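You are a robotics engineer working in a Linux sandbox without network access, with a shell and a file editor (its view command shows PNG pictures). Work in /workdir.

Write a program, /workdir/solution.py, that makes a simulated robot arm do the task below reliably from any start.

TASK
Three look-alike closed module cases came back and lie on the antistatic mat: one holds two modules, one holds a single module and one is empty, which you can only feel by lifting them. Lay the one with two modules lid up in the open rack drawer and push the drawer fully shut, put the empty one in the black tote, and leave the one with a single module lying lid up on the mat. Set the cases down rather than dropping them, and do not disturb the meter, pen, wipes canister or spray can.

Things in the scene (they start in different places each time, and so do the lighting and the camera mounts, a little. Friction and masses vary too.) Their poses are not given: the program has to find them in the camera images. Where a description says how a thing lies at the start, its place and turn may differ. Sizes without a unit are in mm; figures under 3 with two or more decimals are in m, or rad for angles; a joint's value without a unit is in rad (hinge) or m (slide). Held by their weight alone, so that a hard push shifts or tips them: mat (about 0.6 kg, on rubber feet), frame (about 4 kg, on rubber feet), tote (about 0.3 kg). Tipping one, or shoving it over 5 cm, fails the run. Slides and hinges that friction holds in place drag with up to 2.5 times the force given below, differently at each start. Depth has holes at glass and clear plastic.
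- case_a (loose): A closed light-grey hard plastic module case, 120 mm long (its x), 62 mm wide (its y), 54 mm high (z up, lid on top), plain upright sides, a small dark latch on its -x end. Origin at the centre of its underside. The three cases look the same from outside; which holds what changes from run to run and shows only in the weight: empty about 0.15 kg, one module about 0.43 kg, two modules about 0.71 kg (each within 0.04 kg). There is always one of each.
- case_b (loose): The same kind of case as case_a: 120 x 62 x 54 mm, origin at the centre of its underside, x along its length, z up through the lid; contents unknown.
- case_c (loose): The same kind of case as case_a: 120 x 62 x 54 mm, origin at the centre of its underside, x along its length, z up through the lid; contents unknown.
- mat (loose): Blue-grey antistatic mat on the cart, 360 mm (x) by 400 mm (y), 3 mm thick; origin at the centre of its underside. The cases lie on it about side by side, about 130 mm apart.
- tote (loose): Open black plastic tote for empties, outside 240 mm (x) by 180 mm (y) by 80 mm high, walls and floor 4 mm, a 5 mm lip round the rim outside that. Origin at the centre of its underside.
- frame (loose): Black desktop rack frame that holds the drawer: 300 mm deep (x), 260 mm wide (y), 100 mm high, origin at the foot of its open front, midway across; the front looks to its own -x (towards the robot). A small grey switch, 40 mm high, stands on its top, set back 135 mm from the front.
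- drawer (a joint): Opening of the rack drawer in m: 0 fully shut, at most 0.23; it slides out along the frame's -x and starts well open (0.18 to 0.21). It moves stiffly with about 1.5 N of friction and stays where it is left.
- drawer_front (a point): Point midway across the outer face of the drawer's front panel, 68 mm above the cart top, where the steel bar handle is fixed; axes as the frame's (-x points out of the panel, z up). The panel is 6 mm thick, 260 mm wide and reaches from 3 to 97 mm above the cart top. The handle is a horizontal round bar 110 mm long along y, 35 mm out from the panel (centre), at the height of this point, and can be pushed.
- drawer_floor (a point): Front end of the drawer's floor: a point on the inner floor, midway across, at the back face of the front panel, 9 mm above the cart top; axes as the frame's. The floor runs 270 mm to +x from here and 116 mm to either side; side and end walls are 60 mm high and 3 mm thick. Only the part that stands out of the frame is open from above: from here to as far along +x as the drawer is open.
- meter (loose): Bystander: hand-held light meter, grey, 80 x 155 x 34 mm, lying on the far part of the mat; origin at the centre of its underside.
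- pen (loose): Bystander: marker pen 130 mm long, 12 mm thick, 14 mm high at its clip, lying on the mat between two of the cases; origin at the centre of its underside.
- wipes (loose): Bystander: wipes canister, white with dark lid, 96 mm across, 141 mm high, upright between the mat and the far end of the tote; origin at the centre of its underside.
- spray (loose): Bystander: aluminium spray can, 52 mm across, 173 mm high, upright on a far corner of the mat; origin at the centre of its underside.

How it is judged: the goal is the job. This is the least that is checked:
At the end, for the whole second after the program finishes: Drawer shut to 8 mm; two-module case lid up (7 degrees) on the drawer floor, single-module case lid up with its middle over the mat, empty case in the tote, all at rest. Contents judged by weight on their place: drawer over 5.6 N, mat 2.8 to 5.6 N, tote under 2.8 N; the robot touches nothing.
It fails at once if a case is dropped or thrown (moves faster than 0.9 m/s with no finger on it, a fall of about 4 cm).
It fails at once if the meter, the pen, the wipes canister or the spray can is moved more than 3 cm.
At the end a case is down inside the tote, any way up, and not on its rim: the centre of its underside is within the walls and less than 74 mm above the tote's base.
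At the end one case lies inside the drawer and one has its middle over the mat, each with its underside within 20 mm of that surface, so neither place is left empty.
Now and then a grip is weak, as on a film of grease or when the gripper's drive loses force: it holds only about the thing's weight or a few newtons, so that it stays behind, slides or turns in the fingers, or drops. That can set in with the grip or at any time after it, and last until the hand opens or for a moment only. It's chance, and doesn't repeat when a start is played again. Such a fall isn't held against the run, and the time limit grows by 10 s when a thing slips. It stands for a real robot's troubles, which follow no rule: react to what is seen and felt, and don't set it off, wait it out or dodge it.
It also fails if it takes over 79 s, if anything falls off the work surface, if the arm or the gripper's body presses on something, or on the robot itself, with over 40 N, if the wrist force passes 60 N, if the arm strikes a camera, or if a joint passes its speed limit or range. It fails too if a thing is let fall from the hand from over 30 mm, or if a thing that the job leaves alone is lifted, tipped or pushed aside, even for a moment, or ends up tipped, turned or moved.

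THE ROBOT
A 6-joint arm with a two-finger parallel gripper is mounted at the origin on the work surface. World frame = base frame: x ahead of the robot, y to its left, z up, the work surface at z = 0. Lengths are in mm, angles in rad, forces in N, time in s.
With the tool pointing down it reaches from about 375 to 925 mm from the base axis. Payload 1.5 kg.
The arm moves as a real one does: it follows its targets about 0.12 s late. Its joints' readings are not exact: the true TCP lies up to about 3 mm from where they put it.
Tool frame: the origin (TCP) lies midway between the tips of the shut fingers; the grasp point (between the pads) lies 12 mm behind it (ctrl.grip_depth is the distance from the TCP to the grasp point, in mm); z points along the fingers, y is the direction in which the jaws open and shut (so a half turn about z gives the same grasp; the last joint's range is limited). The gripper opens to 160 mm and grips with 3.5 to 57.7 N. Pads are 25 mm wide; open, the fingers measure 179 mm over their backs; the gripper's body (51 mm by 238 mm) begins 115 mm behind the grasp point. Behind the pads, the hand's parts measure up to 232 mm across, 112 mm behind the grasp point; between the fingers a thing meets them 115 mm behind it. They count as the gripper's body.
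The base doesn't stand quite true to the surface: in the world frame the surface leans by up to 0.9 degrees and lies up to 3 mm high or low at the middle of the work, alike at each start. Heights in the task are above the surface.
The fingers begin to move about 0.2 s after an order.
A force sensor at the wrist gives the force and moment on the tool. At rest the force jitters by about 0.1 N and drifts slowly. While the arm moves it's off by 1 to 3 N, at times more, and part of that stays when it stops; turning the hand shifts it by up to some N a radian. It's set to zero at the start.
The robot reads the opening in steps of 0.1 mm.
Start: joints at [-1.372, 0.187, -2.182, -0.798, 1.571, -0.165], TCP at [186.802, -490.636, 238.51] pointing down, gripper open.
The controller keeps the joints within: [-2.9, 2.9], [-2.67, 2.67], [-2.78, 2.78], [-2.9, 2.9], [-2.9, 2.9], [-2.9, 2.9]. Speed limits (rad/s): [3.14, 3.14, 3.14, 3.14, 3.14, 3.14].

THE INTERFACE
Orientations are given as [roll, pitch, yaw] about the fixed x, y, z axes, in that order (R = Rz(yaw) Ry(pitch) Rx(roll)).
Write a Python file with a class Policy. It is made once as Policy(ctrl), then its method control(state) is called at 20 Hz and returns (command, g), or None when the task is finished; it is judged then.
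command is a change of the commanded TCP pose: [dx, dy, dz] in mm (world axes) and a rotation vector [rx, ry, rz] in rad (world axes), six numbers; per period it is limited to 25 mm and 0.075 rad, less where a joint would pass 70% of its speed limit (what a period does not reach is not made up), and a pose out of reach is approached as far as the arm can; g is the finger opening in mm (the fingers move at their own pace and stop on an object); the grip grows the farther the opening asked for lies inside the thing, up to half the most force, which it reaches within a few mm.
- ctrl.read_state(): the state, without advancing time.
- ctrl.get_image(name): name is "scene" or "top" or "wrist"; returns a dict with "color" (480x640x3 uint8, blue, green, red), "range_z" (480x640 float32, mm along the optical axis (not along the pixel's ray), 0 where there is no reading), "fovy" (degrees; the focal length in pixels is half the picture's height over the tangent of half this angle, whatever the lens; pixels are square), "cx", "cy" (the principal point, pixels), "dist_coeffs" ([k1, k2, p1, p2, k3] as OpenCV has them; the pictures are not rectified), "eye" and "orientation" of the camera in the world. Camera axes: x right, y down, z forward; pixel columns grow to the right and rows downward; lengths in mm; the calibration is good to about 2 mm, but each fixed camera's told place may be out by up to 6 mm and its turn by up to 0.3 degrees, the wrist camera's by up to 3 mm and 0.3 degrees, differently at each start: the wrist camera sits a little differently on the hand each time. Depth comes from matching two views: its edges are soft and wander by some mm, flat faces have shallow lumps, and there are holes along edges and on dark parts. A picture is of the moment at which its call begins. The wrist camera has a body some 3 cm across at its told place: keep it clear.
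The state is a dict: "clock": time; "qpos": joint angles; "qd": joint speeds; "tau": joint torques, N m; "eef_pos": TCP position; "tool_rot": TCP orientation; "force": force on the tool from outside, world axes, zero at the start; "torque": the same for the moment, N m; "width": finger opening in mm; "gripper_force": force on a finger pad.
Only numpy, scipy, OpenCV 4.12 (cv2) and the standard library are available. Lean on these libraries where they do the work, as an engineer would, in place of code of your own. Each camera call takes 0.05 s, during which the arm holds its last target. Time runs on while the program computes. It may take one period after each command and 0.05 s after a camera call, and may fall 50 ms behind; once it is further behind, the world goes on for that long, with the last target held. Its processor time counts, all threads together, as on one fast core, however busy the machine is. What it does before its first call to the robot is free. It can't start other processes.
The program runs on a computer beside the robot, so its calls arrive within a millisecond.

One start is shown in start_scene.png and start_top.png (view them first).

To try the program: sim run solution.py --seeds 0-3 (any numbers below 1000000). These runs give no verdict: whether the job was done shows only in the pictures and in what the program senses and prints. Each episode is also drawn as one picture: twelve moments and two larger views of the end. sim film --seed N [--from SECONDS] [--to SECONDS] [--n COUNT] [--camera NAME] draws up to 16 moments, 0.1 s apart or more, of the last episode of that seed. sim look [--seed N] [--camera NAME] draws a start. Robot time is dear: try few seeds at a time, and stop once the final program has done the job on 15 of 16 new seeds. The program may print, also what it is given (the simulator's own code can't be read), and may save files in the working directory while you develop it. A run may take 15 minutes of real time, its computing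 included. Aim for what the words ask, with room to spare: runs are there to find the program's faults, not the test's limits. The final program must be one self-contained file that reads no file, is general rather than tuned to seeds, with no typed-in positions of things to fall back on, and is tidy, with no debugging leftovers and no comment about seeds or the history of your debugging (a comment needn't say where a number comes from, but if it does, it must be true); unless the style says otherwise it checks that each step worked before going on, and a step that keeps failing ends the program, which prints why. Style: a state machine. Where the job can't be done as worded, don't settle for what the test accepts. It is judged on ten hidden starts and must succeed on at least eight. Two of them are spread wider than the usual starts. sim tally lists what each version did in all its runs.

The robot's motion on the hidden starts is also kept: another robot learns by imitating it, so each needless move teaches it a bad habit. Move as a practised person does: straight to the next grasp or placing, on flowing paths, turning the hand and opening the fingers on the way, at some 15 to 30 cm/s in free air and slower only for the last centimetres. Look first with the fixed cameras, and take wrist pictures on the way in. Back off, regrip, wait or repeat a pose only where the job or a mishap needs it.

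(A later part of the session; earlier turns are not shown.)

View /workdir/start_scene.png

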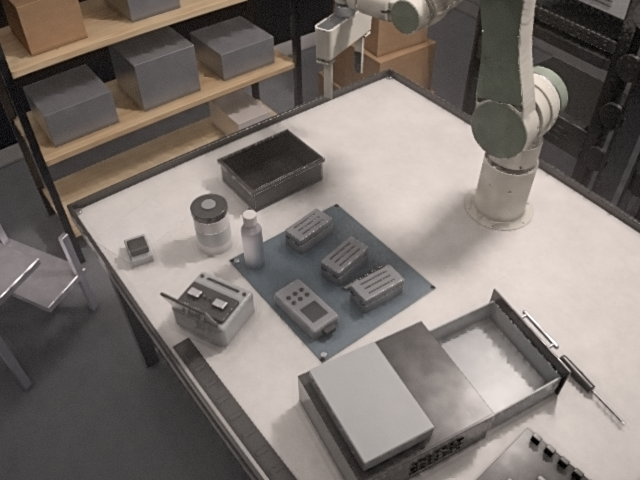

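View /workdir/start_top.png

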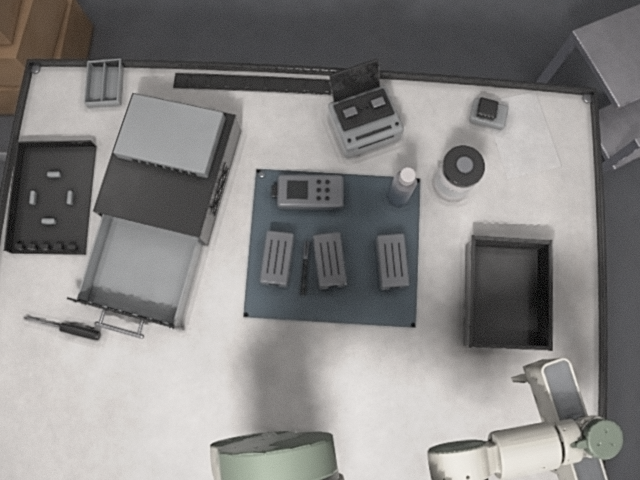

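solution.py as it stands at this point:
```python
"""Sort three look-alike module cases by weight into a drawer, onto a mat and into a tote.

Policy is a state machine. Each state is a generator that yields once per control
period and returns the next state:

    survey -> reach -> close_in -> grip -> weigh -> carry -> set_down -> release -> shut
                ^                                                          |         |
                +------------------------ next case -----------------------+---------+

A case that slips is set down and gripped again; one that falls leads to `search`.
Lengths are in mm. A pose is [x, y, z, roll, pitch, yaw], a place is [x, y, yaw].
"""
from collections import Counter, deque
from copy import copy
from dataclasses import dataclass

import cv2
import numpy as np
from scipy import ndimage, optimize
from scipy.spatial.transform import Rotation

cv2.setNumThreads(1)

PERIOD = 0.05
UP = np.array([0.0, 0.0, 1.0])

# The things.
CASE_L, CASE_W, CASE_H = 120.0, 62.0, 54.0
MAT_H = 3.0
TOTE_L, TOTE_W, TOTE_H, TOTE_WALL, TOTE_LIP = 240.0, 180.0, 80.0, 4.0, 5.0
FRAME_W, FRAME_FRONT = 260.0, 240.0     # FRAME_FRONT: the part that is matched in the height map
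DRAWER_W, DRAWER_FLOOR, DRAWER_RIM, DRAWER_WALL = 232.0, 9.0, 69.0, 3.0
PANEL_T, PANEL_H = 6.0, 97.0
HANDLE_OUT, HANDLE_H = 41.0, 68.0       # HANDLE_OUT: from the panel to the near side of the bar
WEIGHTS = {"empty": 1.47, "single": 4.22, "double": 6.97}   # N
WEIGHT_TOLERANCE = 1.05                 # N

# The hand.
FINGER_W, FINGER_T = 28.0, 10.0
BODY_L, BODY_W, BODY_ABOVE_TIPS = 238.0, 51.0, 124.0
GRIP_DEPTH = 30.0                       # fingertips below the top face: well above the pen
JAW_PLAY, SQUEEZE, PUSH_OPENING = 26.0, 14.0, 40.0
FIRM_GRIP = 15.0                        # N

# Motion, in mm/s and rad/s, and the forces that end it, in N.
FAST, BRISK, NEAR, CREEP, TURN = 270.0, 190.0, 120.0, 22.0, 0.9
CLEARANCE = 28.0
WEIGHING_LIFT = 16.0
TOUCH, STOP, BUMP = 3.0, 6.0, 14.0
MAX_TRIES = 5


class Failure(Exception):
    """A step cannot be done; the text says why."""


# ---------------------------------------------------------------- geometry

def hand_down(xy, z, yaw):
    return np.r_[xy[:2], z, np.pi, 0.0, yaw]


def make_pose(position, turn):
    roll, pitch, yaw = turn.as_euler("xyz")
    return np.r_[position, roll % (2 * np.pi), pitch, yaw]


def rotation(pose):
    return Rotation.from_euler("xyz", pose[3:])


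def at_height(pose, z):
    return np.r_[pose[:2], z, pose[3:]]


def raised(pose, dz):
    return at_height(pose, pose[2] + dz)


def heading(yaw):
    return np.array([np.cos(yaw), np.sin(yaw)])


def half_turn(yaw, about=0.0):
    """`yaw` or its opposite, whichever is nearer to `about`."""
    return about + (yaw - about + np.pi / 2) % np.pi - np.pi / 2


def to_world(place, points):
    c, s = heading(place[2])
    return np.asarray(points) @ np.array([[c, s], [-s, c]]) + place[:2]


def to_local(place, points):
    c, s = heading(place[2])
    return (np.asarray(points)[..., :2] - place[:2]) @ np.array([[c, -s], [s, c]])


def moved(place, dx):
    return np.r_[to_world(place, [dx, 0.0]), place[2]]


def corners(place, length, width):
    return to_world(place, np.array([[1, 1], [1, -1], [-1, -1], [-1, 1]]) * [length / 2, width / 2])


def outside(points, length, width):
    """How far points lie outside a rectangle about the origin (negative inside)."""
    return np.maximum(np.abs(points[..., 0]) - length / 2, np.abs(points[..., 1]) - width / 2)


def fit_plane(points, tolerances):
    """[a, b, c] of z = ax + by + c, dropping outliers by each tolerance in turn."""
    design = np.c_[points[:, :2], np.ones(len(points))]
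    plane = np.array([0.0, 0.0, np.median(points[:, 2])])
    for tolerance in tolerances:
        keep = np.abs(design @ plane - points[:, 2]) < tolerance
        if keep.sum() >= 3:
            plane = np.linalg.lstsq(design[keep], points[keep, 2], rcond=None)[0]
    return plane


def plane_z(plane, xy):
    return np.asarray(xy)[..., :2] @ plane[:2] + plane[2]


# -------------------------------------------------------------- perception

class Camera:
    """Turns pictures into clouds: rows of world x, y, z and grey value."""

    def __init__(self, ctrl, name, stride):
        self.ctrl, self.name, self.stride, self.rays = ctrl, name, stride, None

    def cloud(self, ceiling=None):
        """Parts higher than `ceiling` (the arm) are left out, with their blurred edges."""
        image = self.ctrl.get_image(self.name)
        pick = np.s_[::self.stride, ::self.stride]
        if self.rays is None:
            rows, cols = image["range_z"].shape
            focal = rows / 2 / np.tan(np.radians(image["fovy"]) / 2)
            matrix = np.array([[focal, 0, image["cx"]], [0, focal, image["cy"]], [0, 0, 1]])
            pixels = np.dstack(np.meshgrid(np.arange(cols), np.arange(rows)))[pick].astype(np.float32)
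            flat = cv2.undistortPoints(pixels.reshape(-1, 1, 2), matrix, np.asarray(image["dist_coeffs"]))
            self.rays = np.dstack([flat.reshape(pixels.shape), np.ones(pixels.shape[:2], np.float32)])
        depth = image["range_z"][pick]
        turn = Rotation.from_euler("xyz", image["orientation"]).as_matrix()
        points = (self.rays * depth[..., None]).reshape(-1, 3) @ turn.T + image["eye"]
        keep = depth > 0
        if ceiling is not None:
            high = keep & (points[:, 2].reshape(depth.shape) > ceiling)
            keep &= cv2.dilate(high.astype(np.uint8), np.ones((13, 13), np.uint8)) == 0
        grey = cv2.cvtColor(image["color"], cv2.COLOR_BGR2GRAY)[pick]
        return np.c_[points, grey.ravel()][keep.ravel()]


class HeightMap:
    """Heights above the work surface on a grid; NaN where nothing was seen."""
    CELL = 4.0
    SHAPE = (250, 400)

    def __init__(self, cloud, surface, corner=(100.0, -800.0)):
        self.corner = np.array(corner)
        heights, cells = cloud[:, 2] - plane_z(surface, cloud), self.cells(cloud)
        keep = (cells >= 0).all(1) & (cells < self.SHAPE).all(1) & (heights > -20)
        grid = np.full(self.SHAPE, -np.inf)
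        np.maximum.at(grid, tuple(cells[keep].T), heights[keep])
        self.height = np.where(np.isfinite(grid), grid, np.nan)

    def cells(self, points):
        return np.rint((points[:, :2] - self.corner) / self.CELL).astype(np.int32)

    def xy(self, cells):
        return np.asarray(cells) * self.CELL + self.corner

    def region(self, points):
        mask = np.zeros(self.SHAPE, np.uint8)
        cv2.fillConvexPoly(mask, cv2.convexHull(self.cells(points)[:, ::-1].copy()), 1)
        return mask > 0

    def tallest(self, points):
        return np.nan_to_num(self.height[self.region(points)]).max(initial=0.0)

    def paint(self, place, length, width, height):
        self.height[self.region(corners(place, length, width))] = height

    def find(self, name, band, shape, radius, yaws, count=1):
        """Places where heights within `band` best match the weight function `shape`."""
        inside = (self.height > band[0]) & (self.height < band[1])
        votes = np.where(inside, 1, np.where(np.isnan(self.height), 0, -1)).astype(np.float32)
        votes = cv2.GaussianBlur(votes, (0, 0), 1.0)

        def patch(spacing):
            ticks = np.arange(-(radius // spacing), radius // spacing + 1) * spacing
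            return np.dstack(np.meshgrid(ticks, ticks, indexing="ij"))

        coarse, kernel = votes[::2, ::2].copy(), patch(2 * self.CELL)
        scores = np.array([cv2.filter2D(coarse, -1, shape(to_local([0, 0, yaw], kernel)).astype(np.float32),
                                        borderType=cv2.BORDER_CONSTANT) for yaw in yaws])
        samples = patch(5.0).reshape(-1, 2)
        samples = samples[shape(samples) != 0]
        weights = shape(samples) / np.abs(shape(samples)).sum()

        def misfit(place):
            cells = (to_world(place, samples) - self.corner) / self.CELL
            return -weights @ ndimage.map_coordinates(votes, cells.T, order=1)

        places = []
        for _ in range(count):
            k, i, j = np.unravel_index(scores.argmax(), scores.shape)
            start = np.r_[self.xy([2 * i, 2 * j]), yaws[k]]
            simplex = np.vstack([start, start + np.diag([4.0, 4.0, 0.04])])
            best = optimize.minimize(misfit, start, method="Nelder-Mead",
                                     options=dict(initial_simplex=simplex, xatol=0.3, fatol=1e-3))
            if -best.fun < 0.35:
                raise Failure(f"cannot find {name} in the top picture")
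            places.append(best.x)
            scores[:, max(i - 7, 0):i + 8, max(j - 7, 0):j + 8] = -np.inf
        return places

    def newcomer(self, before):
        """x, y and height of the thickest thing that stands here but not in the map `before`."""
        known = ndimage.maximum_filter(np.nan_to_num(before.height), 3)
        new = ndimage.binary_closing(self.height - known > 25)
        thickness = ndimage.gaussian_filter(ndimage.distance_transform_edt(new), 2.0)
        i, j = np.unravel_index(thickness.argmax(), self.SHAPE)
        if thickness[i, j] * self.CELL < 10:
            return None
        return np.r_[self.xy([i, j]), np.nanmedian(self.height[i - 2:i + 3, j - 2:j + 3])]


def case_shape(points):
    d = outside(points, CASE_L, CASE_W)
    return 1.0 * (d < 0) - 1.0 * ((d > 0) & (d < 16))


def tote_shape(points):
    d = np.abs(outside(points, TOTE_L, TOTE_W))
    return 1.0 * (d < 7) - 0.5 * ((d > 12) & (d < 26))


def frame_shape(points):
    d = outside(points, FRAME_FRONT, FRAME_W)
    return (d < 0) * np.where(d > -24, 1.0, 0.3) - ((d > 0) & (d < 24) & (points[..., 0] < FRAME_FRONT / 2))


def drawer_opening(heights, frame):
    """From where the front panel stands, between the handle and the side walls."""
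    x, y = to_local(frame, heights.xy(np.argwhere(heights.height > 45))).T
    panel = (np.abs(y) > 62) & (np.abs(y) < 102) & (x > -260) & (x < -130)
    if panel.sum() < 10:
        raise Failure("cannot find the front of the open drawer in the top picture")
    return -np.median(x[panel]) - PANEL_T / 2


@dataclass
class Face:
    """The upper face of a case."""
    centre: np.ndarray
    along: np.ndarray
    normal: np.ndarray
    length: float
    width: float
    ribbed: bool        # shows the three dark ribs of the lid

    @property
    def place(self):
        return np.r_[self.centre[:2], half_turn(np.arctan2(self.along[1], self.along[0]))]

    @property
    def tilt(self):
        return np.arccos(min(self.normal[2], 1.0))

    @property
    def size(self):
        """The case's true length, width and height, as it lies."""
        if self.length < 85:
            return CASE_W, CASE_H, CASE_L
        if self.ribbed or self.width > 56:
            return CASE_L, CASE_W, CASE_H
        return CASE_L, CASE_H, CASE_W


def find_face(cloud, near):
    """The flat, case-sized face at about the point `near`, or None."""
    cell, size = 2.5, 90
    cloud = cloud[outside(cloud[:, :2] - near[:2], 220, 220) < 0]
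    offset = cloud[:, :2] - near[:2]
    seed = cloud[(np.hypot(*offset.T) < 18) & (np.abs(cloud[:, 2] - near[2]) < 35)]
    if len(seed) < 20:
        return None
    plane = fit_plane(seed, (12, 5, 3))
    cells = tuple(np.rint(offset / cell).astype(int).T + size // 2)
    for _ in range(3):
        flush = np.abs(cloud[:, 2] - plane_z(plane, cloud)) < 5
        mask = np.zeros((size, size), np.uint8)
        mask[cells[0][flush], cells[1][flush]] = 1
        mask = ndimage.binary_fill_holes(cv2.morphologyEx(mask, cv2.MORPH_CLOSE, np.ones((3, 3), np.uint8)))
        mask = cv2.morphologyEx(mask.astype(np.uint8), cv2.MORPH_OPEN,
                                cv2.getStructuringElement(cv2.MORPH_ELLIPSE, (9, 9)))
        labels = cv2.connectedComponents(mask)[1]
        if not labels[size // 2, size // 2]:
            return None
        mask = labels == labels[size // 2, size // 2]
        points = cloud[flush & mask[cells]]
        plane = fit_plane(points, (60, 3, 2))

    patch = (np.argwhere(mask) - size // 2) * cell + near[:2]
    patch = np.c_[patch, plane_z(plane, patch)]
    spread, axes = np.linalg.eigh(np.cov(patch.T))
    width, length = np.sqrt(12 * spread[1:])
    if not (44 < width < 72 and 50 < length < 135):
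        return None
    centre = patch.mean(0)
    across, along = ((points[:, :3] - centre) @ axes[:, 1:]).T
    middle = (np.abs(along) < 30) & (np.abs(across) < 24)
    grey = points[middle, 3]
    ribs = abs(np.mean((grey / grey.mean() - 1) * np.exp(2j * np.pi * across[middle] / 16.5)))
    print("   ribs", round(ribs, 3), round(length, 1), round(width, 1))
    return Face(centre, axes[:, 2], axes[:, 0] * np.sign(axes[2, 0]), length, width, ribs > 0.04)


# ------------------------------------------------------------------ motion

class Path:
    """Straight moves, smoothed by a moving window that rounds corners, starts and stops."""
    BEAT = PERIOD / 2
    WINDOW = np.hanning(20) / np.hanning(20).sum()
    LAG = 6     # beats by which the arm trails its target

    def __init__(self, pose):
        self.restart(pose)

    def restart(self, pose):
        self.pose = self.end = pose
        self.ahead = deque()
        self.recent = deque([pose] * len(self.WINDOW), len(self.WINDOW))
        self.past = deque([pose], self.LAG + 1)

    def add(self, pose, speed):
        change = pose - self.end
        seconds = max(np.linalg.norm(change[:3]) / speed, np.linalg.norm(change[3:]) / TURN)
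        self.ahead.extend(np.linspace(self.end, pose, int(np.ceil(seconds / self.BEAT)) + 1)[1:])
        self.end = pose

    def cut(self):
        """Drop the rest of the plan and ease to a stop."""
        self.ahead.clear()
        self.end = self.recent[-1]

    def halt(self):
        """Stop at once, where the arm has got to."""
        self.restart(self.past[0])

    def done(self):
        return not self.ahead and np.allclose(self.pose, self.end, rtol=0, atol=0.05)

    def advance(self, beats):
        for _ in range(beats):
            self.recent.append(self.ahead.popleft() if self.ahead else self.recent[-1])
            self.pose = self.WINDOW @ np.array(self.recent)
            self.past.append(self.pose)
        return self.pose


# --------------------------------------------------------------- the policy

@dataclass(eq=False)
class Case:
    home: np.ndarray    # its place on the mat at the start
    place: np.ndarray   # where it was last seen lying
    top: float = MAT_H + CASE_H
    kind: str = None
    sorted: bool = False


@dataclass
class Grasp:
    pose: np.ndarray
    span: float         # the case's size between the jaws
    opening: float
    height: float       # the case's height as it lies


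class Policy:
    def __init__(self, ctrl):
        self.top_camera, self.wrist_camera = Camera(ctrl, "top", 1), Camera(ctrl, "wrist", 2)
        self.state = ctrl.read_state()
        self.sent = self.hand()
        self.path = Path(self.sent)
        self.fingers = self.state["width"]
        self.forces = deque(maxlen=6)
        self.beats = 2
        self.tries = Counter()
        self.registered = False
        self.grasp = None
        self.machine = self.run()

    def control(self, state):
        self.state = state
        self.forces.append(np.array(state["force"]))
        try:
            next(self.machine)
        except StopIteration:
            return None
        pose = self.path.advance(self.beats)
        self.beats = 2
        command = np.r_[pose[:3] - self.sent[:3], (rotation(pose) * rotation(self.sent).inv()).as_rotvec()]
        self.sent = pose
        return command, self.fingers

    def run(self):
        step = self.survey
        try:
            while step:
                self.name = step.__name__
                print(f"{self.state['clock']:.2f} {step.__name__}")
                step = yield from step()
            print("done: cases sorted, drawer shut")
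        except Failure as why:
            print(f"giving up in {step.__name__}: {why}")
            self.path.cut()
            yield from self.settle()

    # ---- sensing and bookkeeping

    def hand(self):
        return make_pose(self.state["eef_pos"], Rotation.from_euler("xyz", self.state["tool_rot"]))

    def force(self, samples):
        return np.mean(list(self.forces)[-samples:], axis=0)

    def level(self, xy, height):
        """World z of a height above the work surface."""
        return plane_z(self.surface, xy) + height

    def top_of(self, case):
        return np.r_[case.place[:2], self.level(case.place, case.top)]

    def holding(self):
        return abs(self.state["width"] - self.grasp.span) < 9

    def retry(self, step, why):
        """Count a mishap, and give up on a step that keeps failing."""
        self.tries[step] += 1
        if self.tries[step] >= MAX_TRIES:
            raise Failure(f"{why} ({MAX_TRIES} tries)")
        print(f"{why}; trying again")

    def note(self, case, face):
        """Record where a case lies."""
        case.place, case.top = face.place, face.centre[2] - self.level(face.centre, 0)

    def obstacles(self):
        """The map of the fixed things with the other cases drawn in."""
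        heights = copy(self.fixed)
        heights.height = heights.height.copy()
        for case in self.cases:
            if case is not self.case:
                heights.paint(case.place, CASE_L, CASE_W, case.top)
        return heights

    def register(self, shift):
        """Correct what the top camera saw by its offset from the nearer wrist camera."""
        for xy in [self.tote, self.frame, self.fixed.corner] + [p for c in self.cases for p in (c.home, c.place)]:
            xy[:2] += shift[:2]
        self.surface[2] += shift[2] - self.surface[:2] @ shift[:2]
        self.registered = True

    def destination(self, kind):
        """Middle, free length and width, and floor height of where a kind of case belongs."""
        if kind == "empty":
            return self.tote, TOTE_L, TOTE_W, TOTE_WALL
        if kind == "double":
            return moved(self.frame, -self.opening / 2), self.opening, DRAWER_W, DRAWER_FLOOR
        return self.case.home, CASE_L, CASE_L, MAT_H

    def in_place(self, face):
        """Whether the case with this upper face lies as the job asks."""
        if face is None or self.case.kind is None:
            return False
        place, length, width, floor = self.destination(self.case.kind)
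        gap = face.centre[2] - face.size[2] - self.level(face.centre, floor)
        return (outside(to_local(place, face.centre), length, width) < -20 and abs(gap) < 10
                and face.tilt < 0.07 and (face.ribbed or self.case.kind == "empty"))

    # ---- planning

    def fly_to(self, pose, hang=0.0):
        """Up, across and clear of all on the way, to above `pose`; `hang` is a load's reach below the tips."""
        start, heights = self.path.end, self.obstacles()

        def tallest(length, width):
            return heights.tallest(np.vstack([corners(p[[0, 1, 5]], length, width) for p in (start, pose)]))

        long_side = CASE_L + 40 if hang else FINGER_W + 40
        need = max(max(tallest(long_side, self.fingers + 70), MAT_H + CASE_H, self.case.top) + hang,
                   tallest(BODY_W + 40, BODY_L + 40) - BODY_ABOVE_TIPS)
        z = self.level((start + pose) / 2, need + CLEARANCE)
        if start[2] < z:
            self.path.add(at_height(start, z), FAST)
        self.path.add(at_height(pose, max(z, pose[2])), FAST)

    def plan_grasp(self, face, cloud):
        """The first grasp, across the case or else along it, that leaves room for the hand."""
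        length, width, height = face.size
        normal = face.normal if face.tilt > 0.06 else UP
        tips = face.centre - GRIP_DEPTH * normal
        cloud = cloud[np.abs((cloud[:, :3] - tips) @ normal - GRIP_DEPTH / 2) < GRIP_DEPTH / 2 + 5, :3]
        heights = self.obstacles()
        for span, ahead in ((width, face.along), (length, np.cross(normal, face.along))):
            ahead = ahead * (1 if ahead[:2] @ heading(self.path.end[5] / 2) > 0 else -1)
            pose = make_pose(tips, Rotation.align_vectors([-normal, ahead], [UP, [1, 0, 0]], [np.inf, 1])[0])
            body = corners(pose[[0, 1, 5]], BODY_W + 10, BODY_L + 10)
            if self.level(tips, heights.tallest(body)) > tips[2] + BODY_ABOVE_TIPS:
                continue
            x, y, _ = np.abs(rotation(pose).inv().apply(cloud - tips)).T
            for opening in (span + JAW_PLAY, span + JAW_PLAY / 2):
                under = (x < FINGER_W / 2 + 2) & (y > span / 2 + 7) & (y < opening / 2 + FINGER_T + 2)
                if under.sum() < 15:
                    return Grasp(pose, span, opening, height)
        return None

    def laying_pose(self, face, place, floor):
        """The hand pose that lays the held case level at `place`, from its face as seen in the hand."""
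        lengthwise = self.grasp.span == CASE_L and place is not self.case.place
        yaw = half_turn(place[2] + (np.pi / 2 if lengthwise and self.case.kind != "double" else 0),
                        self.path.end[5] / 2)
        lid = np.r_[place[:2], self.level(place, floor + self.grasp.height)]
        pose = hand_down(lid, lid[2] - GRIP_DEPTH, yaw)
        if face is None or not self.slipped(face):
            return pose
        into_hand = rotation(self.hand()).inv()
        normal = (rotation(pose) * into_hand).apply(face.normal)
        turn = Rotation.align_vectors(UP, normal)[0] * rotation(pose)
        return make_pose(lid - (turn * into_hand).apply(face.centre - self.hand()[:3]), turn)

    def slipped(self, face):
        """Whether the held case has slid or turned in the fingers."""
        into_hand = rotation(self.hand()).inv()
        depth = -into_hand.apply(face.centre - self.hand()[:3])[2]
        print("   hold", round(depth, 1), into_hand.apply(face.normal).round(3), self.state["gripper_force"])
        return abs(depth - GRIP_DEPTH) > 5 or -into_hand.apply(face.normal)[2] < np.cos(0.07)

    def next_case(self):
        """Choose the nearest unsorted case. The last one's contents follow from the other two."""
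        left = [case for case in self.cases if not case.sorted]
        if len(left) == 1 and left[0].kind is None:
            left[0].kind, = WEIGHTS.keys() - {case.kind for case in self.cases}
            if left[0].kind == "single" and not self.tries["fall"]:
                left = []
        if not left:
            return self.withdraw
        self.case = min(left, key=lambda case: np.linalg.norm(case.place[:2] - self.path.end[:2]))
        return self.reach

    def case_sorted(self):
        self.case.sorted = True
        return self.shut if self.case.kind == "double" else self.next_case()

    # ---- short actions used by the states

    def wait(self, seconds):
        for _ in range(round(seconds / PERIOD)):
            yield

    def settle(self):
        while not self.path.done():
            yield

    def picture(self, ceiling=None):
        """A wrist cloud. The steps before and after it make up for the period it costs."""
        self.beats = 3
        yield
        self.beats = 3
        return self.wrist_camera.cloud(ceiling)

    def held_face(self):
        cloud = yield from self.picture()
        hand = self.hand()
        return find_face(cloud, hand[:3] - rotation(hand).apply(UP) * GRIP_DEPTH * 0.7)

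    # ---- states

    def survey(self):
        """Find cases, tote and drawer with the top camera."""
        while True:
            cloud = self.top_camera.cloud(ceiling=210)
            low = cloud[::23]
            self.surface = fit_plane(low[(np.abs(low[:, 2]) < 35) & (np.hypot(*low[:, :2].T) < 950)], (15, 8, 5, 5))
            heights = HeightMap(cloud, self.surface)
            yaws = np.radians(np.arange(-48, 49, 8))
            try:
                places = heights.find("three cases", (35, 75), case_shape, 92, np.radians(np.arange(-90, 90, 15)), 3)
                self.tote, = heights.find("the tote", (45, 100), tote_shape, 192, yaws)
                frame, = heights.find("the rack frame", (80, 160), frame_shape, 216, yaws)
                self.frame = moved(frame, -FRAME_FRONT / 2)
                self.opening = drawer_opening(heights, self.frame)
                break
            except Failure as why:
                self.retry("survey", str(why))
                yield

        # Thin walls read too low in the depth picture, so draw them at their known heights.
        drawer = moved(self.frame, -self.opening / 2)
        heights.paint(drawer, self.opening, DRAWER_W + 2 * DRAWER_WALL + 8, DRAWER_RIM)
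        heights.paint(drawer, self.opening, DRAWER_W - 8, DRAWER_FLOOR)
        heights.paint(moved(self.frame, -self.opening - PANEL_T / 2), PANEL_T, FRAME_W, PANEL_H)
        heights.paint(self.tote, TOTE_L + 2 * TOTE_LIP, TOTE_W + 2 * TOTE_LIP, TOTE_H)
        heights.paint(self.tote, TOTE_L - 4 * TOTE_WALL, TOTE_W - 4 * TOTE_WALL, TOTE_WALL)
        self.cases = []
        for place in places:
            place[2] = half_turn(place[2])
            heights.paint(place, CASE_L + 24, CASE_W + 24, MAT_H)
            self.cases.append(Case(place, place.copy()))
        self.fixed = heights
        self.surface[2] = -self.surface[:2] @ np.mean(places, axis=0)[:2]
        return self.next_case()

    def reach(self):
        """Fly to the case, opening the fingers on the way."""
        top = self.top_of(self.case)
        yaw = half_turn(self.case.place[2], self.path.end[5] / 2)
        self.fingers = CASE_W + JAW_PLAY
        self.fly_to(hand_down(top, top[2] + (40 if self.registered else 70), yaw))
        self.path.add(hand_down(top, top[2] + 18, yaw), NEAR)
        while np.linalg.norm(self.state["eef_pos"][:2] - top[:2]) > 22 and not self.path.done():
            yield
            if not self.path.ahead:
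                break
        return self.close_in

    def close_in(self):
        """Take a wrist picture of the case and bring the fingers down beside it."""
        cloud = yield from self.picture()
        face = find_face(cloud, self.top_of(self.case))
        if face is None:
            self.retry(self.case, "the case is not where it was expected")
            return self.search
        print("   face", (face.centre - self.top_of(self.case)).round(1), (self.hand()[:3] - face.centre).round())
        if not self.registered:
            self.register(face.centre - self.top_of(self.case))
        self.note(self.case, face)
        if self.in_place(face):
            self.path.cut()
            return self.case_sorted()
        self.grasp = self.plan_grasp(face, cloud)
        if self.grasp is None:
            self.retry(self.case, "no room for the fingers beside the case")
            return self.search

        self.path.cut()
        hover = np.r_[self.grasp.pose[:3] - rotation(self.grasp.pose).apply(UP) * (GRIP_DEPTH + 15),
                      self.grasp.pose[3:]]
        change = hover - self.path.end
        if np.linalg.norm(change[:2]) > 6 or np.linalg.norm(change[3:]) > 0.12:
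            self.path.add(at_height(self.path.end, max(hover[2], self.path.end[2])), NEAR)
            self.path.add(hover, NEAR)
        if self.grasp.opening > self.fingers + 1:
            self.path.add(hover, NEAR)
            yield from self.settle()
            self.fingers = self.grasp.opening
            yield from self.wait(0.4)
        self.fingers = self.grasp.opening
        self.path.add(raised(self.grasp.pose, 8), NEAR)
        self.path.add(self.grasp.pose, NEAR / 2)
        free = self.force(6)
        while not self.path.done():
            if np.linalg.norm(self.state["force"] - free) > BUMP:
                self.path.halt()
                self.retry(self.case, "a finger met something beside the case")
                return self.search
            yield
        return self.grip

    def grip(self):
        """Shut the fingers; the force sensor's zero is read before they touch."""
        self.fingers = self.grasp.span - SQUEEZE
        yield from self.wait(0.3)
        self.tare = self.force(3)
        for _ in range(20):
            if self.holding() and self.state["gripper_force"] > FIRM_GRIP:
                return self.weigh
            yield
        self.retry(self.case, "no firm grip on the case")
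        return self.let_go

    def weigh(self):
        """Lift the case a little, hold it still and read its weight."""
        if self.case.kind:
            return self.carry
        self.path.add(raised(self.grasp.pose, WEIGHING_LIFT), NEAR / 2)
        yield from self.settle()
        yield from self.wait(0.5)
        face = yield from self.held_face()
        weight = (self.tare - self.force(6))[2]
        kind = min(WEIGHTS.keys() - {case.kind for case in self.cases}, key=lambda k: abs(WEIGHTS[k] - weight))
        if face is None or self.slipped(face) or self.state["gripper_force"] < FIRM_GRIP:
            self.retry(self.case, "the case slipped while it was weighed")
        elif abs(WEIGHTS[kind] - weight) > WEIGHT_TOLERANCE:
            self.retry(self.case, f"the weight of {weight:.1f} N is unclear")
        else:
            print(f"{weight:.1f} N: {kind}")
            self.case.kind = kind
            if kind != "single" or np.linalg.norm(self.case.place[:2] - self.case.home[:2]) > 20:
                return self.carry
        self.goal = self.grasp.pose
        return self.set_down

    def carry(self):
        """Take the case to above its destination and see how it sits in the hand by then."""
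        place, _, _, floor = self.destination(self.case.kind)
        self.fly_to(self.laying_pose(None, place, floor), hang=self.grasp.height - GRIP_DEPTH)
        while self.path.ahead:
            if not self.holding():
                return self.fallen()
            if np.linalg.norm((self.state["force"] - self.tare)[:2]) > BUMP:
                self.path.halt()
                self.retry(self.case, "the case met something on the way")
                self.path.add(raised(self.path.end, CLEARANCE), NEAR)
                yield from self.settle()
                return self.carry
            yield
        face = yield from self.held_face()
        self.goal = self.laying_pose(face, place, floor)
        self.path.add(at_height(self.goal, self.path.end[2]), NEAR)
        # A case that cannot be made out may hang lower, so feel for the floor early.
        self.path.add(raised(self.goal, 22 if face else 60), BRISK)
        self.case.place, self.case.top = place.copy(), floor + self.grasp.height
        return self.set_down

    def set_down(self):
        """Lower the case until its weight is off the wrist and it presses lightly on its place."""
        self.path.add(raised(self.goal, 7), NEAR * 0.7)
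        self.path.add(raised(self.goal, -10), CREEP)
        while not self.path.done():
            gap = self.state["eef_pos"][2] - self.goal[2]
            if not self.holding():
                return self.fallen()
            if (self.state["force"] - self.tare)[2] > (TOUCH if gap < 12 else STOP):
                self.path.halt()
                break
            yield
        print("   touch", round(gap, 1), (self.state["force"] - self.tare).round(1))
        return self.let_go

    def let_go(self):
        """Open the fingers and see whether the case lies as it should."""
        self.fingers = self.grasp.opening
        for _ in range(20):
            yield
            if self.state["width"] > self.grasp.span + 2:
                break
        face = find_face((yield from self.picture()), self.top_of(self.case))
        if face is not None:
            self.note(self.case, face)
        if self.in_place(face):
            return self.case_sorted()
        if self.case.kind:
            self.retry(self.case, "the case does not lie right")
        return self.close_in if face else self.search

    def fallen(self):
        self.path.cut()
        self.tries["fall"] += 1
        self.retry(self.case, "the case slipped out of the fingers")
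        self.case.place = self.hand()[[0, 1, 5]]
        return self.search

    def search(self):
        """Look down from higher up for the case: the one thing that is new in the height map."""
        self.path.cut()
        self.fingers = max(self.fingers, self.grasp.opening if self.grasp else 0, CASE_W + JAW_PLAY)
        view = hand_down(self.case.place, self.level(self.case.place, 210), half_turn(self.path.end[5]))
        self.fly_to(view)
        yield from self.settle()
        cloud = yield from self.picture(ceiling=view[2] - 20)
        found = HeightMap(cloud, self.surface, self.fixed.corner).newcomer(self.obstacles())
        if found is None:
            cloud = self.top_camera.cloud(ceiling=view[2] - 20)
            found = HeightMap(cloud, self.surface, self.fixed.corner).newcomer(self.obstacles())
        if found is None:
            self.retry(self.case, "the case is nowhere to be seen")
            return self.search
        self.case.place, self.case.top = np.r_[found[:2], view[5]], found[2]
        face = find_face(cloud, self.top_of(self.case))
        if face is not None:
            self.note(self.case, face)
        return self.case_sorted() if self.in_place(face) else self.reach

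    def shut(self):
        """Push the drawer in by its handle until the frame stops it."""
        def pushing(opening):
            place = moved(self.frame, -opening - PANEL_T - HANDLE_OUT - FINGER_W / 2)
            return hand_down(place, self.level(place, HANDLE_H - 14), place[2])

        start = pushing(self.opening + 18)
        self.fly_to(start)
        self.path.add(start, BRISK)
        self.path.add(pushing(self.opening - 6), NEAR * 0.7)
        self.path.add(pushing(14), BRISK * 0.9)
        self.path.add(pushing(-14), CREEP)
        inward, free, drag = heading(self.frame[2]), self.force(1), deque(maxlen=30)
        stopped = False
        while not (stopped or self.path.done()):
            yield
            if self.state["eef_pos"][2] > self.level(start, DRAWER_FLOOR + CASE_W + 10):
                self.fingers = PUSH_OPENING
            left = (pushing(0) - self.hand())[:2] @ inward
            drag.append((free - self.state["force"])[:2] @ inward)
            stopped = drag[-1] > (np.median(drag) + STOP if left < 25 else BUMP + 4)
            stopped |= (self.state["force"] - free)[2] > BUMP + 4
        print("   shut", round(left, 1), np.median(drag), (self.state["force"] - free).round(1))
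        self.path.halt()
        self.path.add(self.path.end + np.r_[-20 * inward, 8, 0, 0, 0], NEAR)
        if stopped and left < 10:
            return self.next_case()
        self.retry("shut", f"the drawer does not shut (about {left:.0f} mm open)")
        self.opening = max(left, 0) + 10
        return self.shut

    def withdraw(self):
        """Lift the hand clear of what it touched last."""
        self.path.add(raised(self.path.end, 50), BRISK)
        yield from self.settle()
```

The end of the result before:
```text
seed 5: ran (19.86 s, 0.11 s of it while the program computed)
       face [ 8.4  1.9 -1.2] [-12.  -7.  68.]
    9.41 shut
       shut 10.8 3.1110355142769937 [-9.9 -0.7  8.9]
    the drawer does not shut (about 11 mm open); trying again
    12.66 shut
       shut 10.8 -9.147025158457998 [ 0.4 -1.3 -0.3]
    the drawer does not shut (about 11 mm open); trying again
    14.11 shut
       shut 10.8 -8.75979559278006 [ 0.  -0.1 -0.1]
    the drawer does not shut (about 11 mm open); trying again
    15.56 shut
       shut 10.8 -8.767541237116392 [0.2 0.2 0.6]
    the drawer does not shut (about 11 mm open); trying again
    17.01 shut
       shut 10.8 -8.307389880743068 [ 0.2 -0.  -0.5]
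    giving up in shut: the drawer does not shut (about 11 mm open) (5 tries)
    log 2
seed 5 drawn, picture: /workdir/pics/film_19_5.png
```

```bash
cd /workdir; cat > a.py <<'E'
import pickle,sys,numpy as np,cv2,solution as S
np.set_printoptions(precision=1,suppress=True,linewidth=200)
L=pickle.load(open('logs/2.pkl','rb'))
class C:
    def get_image(s,n): return s.im
    def read_state(s): return L['st'][0]
c=C(); c.im=L['im'][0][2]; p=S.Policy(c)
try: next(p.survey())
except StopIteration: pass
print(p.frame,np.degrees(p.frame[2]),p.opening,p.surface*[57,57,1],[k.place for k in p.cases])
out=[]
for n,st,im in L['im']:
    c.im=im; cl=S.Camera(c,n,1).cloud(); q=S.to_local(p.frame,cl); h=cl[:,2]-S.plane_z(p.surface,cl)
    m=(abs(q[:,1])>62)&(abs(q[:,1])<102)&(q[:,0]>-260)&(q[:,0]<60)&(h<160)
    if m.sum()<100: continue
    g=np.zeros((330,1280,3),np.uint8); 
    for x in range(-250,60,10): cv2.line(g,((x+260)*4,0),((x+260)*4,330),(60,60,60) if x else (0,0,255))
    for side,col in((1,(0,255,0)),(-1,(255,255,0))):
        k=m&(q[:,1]*side>0); g[np.clip((320-h[k]*2).astype(int),0,329),((q[k,0]+260)*4).astype(int)]=col
    cv2.putText(g,f"{n} {st['clock']:.1f}",(5,20),0,.7,(255,255,255)); out.append(g)
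cv2.imwrite('pics/w.png',np.vstack(out))
E
python3 a.py
```

View /workdir/pics/w.png

```text
[551.5 337.9  -0.1] -7.264696475300816 182.5010350575756 [ 0.3  0.5 -2.2] [array([ 512.9, -185. ,    0. ]), array([555.1,  75.4,   0.1]), array([529.2, -57.1,  -0. ])]
```

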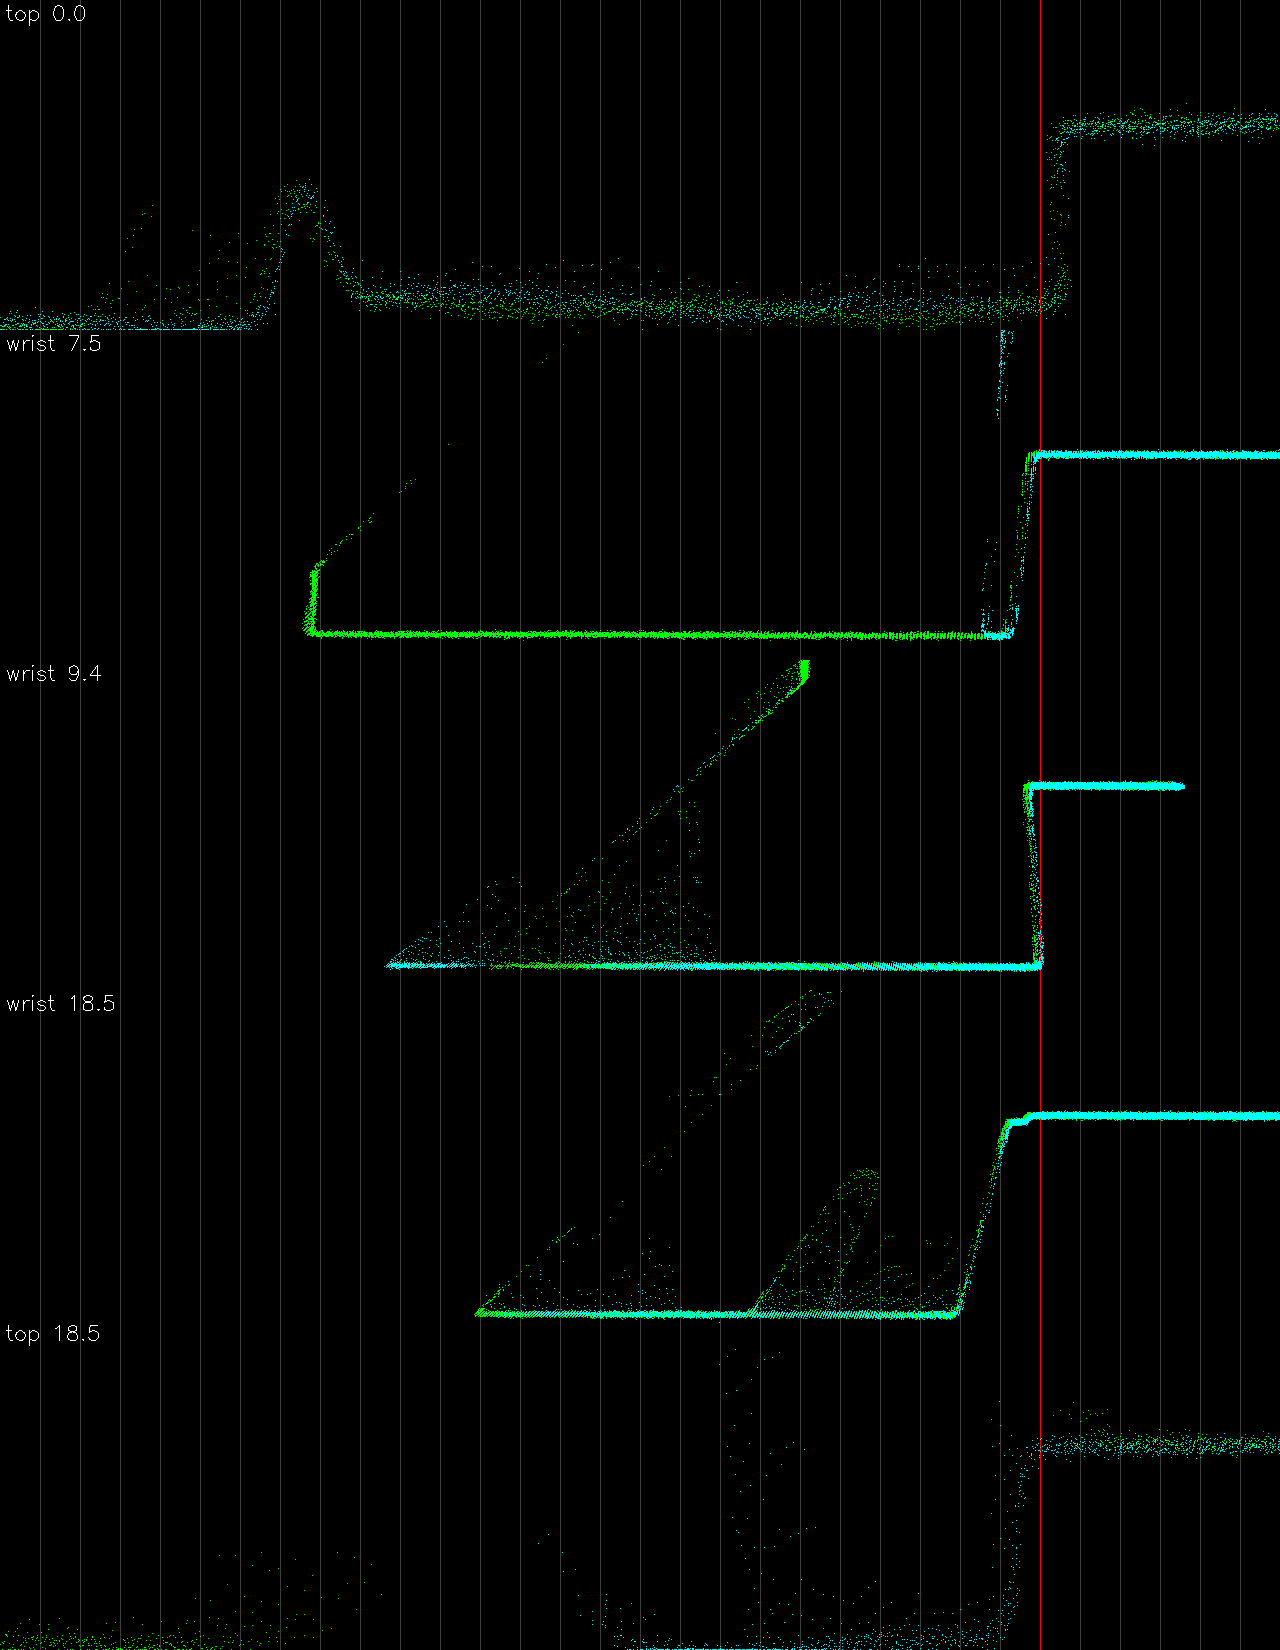

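```bash
cd /workdir; python3 - <<'E'
s=open('solution.py').read()
def rep(a,b):
    global s
    assert s.count(a)==1,(s.count(a),a)
    s=s.replace(a,b)
rep('''@dataclass
class Face:''','''def rack_front(cloud, surface, frame):
    """Where, along the frame's x, the first level top of the rack's height begins; None if unseen."""
    x, y = to_local(frame, cloud).T
    height = cloud[:, 2] - plane_z(surface, cloud)
    counts, edges = np.histogram(x[(np.abs(y) < 110) & (np.abs(height - PANEL_H - 1) < 8)], np.arange(-30, 32, 2))
    if counts.max() < 100 or counts[0] > counts.max() / 2:
        return None
    return edges[np.argmax(counts > counts.max() / 2)]


@dataclass
class Face:''')
rep('''    def held_face(self):
        cloud = yield from self.picture()
        hand = self.hand()
        return find_face(cloud, hand[:3] - rotation(hand).apply(UP) * GRIP_DEPTH * 0.7)
''','')
rep('''        self.beats = 3
        return self.wrist_camera.cloud(ceiling)

''','''        self.beats = 3
        return self.wrist_camera.cloud(ceiling)
''')
rep('''    def destination(self, kind):''','''    def refine_frame(self, cloud):
        front = rack_front(cloud, self.surface, self.frame)
        print("   front", front)
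        if front is not None:
            self.frame = moved(self.frame, front)

    def face_at(self, cloud, near):
        """The face about `near`. From close by, the gripper's body hides the rear end of it."""
        face = find_face(cloud, near)
        if face is not None and face.size[0] == CASE_L:
            hidden = max(CASE_L - 6 - face.length, 0)
            face.centre -= face.along * (face.along @ rotation(self.hand()).apply([1, 0, 0])) * hidden / 2
        return face

    def held_face(self, cloud):
        hand = self.hand()
        return self.face_at(cloud, hand[:3] - rotation(hand).apply(UP) * GRIP_DEPTH * 0.7)

    def slide(self, face):
        """How far the held case has slid towards the fingertips."""
        return GRIP_DEPTH + (face.centre - self.hand()[:3]) @ rotation(self.hand()).apply(UP)

    def slipped(self, face):
        """Whether the held case has slid or turned in the fingers."""
        print("   hold", round(self.slide(face), 1), face.normal.round(3), self.state["gripper_force"])
        return abs(self.slide(face)) > 6 or -face.normal @ rotation(self.hand()).apply(UP) < np.cos(0.07)

    def set_fingers_once_clear(self, opening):
        if self.state["eef_pos"][2] > self.clear_z:
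            self.fingers = opening

    def destination(self, kind):''')
i=s.index('    def slipped(self, face):\n        """Whether the held case has slid or turned in the fingers."""\n        into_hand'); j=s.index('    def next_case')
s=s[:i]+s[j:]
rep('''        self.grasp = None
''','''        self.grasp = None
        self.clear_z = 0.0      # above this the fingertips are clear of the case last let go
''')
rep('''            x, y, _ = np.abs(''','''            offset = pose - self.hand()
            if np.linalg.norm(offset[:2]) < 10 and abs(offset[5]) < 0.15 and offset[2] > -GRIP_DEPTH:
                return Grasp(pose, span, self.fingers, height)      # the fingers are beside it already
            x, y, _ = np.abs(''')
rep('''        self.fingers = CASE_W + JAW_PLAY
        self.fly_to(hand_down(top, top[2] + (40 if self.registered else 70), yaw))
        self.path.add(hand_down(top, top[2] + 18, yaw), NEAR)
        while np.linalg.norm(self.state["eef_pos"][:2] - top[:2]) > 22 and not self.path.done():
            yield
            if not self.path.ahead:
                break
''','''        self.fly_to(hand_down(top, top[2] + (40 if self.registered else 70), yaw))
        self.path.add(hand_down(top, top[2] + 18, yaw), NEAR)
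        while self.path.ahead and np.linalg.norm(self.state["eef_pos"][:2] - top[:2]) > 22:
            self.set_fingers_once_clear(CASE_W + JAW_PLAY)
            yield
''')
rep("face = find_face(cloud, self.top_of(self.case))\n        if face is None:","face = self.face_at(cloud, self.top_of(self.case))\n        if face is None:")
rep('''        face = yield from self.held_face()
        weight''','''        face = self.held_face((yield from self.picture()))
        weight''')
rep('''        self.goal = self.grasp.pose
        return self.set_down''','''        slide = np.clip(self.slide(face), 0, WEIGHING_LIFT) if face else 0
        self.goal = raised(self.grasp.pose, slide)
        return self.let_go if slide > WEIGHING_LIFT - 2 else self.set_down''')
rep('''        face = yield from self.held_face()
        self.goal =''','''        cloud = yield from self.picture()
        if self.case.kind == "double":
            self.refine_frame(cloud)
        place, face = self.destination(self.case.kind)[0], self.held_face(cloud)
        self.goal =''')
rep('''        self.path.add(raised(self.goal, 7), NEAR * 0.7)
        self.path.add(raised(self.goal, -10), CREEP)''','''        self.path.add(at_height(self.goal, min(self.goal[2] + 6, self.path.end[2])), NEAR * 0.7)
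        self.path.add(raised(self.goal, -8), CREEP)''')
rep('''        face = find_face((yield from self.picture()), self.top_of(self.case))
''','''        self.clear_z = self.state["eef_pos"][2] + GRIP_DEPTH + 8
        face = self.face_at((yield from self.picture()), self.top_of(self.case))
''')
rep("return self.shut if self.case.kind","return self.reach_handle if self.case.kind")
i=s.index('    def shut(self):'); j=s.index('    def withdraw')
s=s[:i]+'''    def reach_handle(self):
        """Hop over the drawer's front and come down before its handle, narrowing the fingers."""
        start = self.pushing_pose(self.opening + 22)
        self.fly_to(start)
        self.path.add(start, BRISK)
        while self.path.ahead:
            self.set_fingers_once_clear(PUSH_OPENING)
            yield
        self.clear_z = 0.0
        return self.shut

    def shut(self):
        """Push the drawer in until the frame stops it, and see that no gap is left."""
        if self.opening > 20:
            self.path.add(self.pushing_pose(self.opening - 6), NEAR * 0.7)
            self.path.add(self.pushing_pose(10), BRISK * 0.9)
        self.path.add(self.pushing_pose(-15), CREEP)
        inward, drag = heading(self.frame[2]), deque(maxlen=30)
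        while not self.path.done():
            yield
            force = self.state["force"] - self.tare
            left = (self.pushing_pose(0) - self.hand())[:2] @ inward
            drag.append(-force[:2] @ inward)
            if np.linalg.norm(force) > BUMP + 6 or (left < 20 and drag[-1] > np.median(drag) + STOP):
                break
        print("   shut", round(left, 1), np.median(drag), force.round(1))
        self.path.halt()
        self.path.add(self.path.end + np.r_[-16 * inward, 6, 0, 0, 0], NEAR)
        front = rack_front((yield from self.picture()), self.surface, self.frame)
        self.opening = max(left if front is None else -front - PANEL_T, 0)
        print("   gap", front, self.opening)
        if self.opening < 5:
            return self.next_case()
        self.retry("shut", f"the drawer is still {self.opening:.0f} mm open")
        yield from self.settle()
        return self.shut if front is not None else self.reach_handle

'''+s[j:]
rep('''    def next_case(self):''','''    def pushing_pose(self, opening):
        """The fingers' edges against the handle of a drawer that is this far open."""
        place = moved(self.frame, -opening - PANEL_T - HANDLE_OUT - FINGER_W / 2)
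        return hand_down(place, self.level(place, HANDLE_H - 14), place[2])

    def next_case(self):''')
open('solution.py','w').write(s)
E
cat solution.py devtail.py > dev.py; sim run dev.py --seeds 5-10 | grep -vE "ribs|^    [0-9.]+ (grip|weigh|reach|close_in)$"
```

```text
seed 5: ran (23.85 s, 0.1 s of it while the program computed)
  peaks (forces smoothed over 0.04 s; joint_speed as a share of its limit): {'wrist_N': 23.53, 'joint_speed': 0.25}
  printed:
    0.00 survey
       face [ 8.3  2.1 -1.3] [-12.  -7.  68.]
       hold 1.9 [ 0.003 -0.003  1.   ] 28.832870721817017
    6.8 N: double
    4.95 carry
       front -10
       hold 1.9 [ 0.002 -0.005  1.   ] 28.832118809223175
    7.50 set_down
       touch 0.7 [-3.2 -1.4 10.2]
    9.15 let_go
    9.45 reach_handle
    10.90 shut
       shut 0.6 2.737774884502479 [-13.4  -2.6  12.1]
       gap -6 0.0
       face [-7.3 -0.  -0.6] [ 5.  7. 76.]
       hold 1.9 [ 0.003 -0.006  1.   ] 28.786989748477936
    1.7 N: empty
    17.70 carry
       hold 1.9 [ 0.004 -0.009  1.   ] 28.786771595478058
    20.05 set_down
       touch 1.4 [0.2 1.6 4. ]
    21.40 let_go
    21.70 withdraw
    done: cases sorted, drawer shut
    log 3
seed 6: ran (26.42 s, 0.12 s of it while the program computed)
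  peaks (forces smoothed over 0.04 s; joint_speed as a share of its limit): {'wrist_N': 24.76, 'joint_speed': 0.33}
  printed:
    0.00 survey
       face [ 4.1  4.4 -0.5] [-10. -12.  70.]
       hold 1.3 [ 0.004 -0.005  1.   ] 28.82351517677307
    7.3 N: double
    4.83 carry
       front -6
       hold 1.3 [ 0.004 -0.006  1.   ] 28.823259472846985
    7.22 set_down
       touch 3.3 [-2.8 -0.7  6.3]
    8.53 let_go
    8.82 reach_handle
    10.32 shut
       shut -3.4 2.6722737451487 [-13.   -1.7  10.7]
       gap -4 0
       face [-0.7  1.1  0.8] [ 5. 20. 42.]
       hold 1.3 [ 0.004 -0.01   1.   ] 28.793349266052246
    4.6 N: single
    17.07 set_down
       touch 0.4 [-8.7 -0.9 10.3]
    17.93 let_go
       face [-1.7 -2.4  0.6] [10. 27. 39.]
    20.57 carry
       hold 1.3 [ 0.008 -0.013  1.   ] 28.786414861679077
    22.48 set_down
       touch -0.4 [-1.3  1.3  7.9]
    23.98 let_go
    24.27 withdraw
    done: cases sorted, drawer shut
    log 4
seed 7: ran (23.8 s, 0.1 s of it while the program computed)
  peaks (forces smoothed over 0.04 s; joint_speed as a share of its limit): {'wrist_N': 22.94, 'joint_speed': 0.26}
  printed:
    0.00 survey
       face [-0.4  7.2 -3.3] [ -6. -12.  72.]
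       hold 1.0 [ 0.004 -0.005  1.   ] 28.674328923225403
    6.8 N: double
    4.80 carry
       front -2
       hold 1.0 [-0.001 -0.006  1.   ] 28.67290824651718
    7.60 set_down
       touch 1.8 [-2.4 -1.2  6.9]
    9.10 let_go
    9.40 reach_handle
    10.85 shut
       shut -2.7 2.302933434608925 [-12.7  -2.3  11.8]
       gap -4 0
       face [ 3.9 -3.6  0.3] [-3. 30. 43.]
       hold 1.0 [ 0.004 -0.008  1.   ] 28.60593169927597
    1.5 N: empty
    17.65 carry
       hold 1.0 [ 0.009 -0.011  1.   ] 28.605583906173706
    19.95 set_down
       touch 1.7 [-1.4  1.9  9.2]
    21.35 let_go
    21.65 withdraw
    done: cases sorted, drawer shut
    log 3
seed 8: ran (26.02 s, 0.12 s of it while the program computed)
  peaks (forces smoothed over 0.04 s; joint_speed as a share of its limit): {'wrist_N': 28.81, 'joint_speed': 0.36}
  printed:
    0.00 survey
       face [-0.6  6.  -1. ] [ -3. -12.  69.]
       hold 1.5 [ 0.004 -0.007  1.   ] 28.77150446176529
    7.0 N: double
    4.83 carry
       front -8
       hold 1.5 [ 0.005 -0.005  1.   ] 28.771284520626068
    7.03 set_down
       touch 0.6 [-1.7 -0.   3.7]
    8.43 let_go
    8.72 reach_handle
    10.22 shut
       shut -4.0 3.140956302655086 [-11.4   1.1   8.4]
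       gap -4 0
       face [-4.4 -0.4 -0.4] [13. 26. 44.]
       hold 1.4 [ 0.004 -0.007  1.   ] 28.787410855293274
    4.5 N: single
    16.77 set_down
       touch 0.4 [-8.9  0.9 11.6]
    17.62 let_go
       face [ 0.9  0.1 -0.2] [-5. 27. 39.]
    20.27 carry
       hold 1.4 [ 0.001 -0.008  1.   ] 28.500452041625977
    22.23 set_down
       touch 1.7 [-0.7  0.1  3.7]
    23.57 let_go
    23.88 withdraw
    done: cases sorted, drawer shut
    log 5
seed 9: ran (25.81 s, 0.11 s of it while the program computed)
  peaks (forces smoothed over 0.04 s; joint_speed as a share of its limit): {'wrist_N': 25.84, 'joint_speed': 0.34}
  printed:
    0.00 survey
       face [-5.2 -0.9 -1.7] [-5. -7. 73.]
       hold 1.4 [-0.001 -0.002  1.   ] 28.8189697265625
    4.5 N: single
    4.51 set_down
       touch 0.3 [-6.3  3.8  9.9]
    5.36 let_go
       face [ 2.8 -1.   0.5] [ -1. -29.  39.]
       hold 1.6 [-0.002 -0.005  1.   ] 28.48220318555832
    1.7 N: empty
    9.21 carry
       hold 1.6 [-0.001 -0.009  1.   ] 28.481889367103577
    10.91 set_down
       touch 1.1 [-0.5  1.1  3.8]
    12.31 let_go
       face [-1.6 -0.3  0.6] [  5. -13.  51.]
    16.46 carry
       front -6
       hold 1.6 [0.009 0.003 1.   ] 28.771254122257233
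    17.96 set_down
       touch 2.2 [-2.1 -1.5  7.1]
    19.31 let_go
    19.61 reach_handle
    21.11 shut
       shut -2.3 2.600330371904822 [-14.   -1.4  13.8]
       gap -6 0.0
    23.61 withdraw
    done: cases sorted, drawer shut
    log 6
seed 10: ran (32.71 s, 0.11 s of it while the program computed)
  peaks (forces smoothed over 0.04 s; joint_speed as a share of its limit): {'wrist_N': 30.29, 'joint_speed': 0.34}
  printed:
    0.00 survey
       face [ 0.8  5.6 -3.8] [-10. -14.  76.]
       hold 7.0 [ 0.001 -0.002  1.   ] 28.850098187103868
    the case slipped while it was weighed; trying again
    4.66 set_down
       touch 0.7 [-8.7  4.8 12.7]
    5.41 let_go
       face [-0.4  0.1  0. ] [  1.  -3. -22.]
       hold 1.0 [-0.002 -0.009  1.   ] 28.799040019512177
    4.5 N: single
    8.06 set_down
       touch -0.0 [-7.4  3.7 11.6]
    8.91 let_go
       face [-1.5 -2.  -0.1] [  3. -28.  40.]
       hold 17.0 [ 0. -0.  1.] 4.845451265573502
    the case slipped while it was weighed; trying again
    12.81 let_go
       face [ 0.1  0.2 -0. ] [  0.  -2. -13.]
       hold 0.9 [-0.001 -0.01   1.   ] 28.788654506206512
    1.7 N: empty
    15.56 carry
       hold 1.0 [ 0.003 -0.014  1.   ] 28.788464963436127
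    17.31 set_down
       touch 2.1 [-2.1  2.1  6.7]
    18.66 let_go
       face [-1.2 -3.  -0.8] [ 2. -9. 50.]
    22.86 carry
       front -8
       hold 1.4 [ 0.012 -0.01   1.   ] 28.77583533525467
    24.56 set_down
       touch -1.0 [-3.5 -1.   7.3]
    26.21 let_go
    26.51 reach_handle
    28.01 shut
       shut -3.2 3.6990789844547654 [-10.6   1.5   9. ]
       gap -6 0.0
    30.51 withdraw
    done: cases sorted, drawer shut
    log 7
seed 5 drawn, picture: /workdir/pics/film_25_5.png
seed 6 drawn, picture: /workdir/pics/film_25_6.png
seed 7 drawn, picture: /workdir/pics/film_25_7.png
seed 8 drawn, picture: /workdir/pics/film_25_8.png
seed 9 drawn, picture: /workdir/pics/film_25_9.png
seed 10 drawn, picture: /workdir/pics/film_25_10.png
6 run
```

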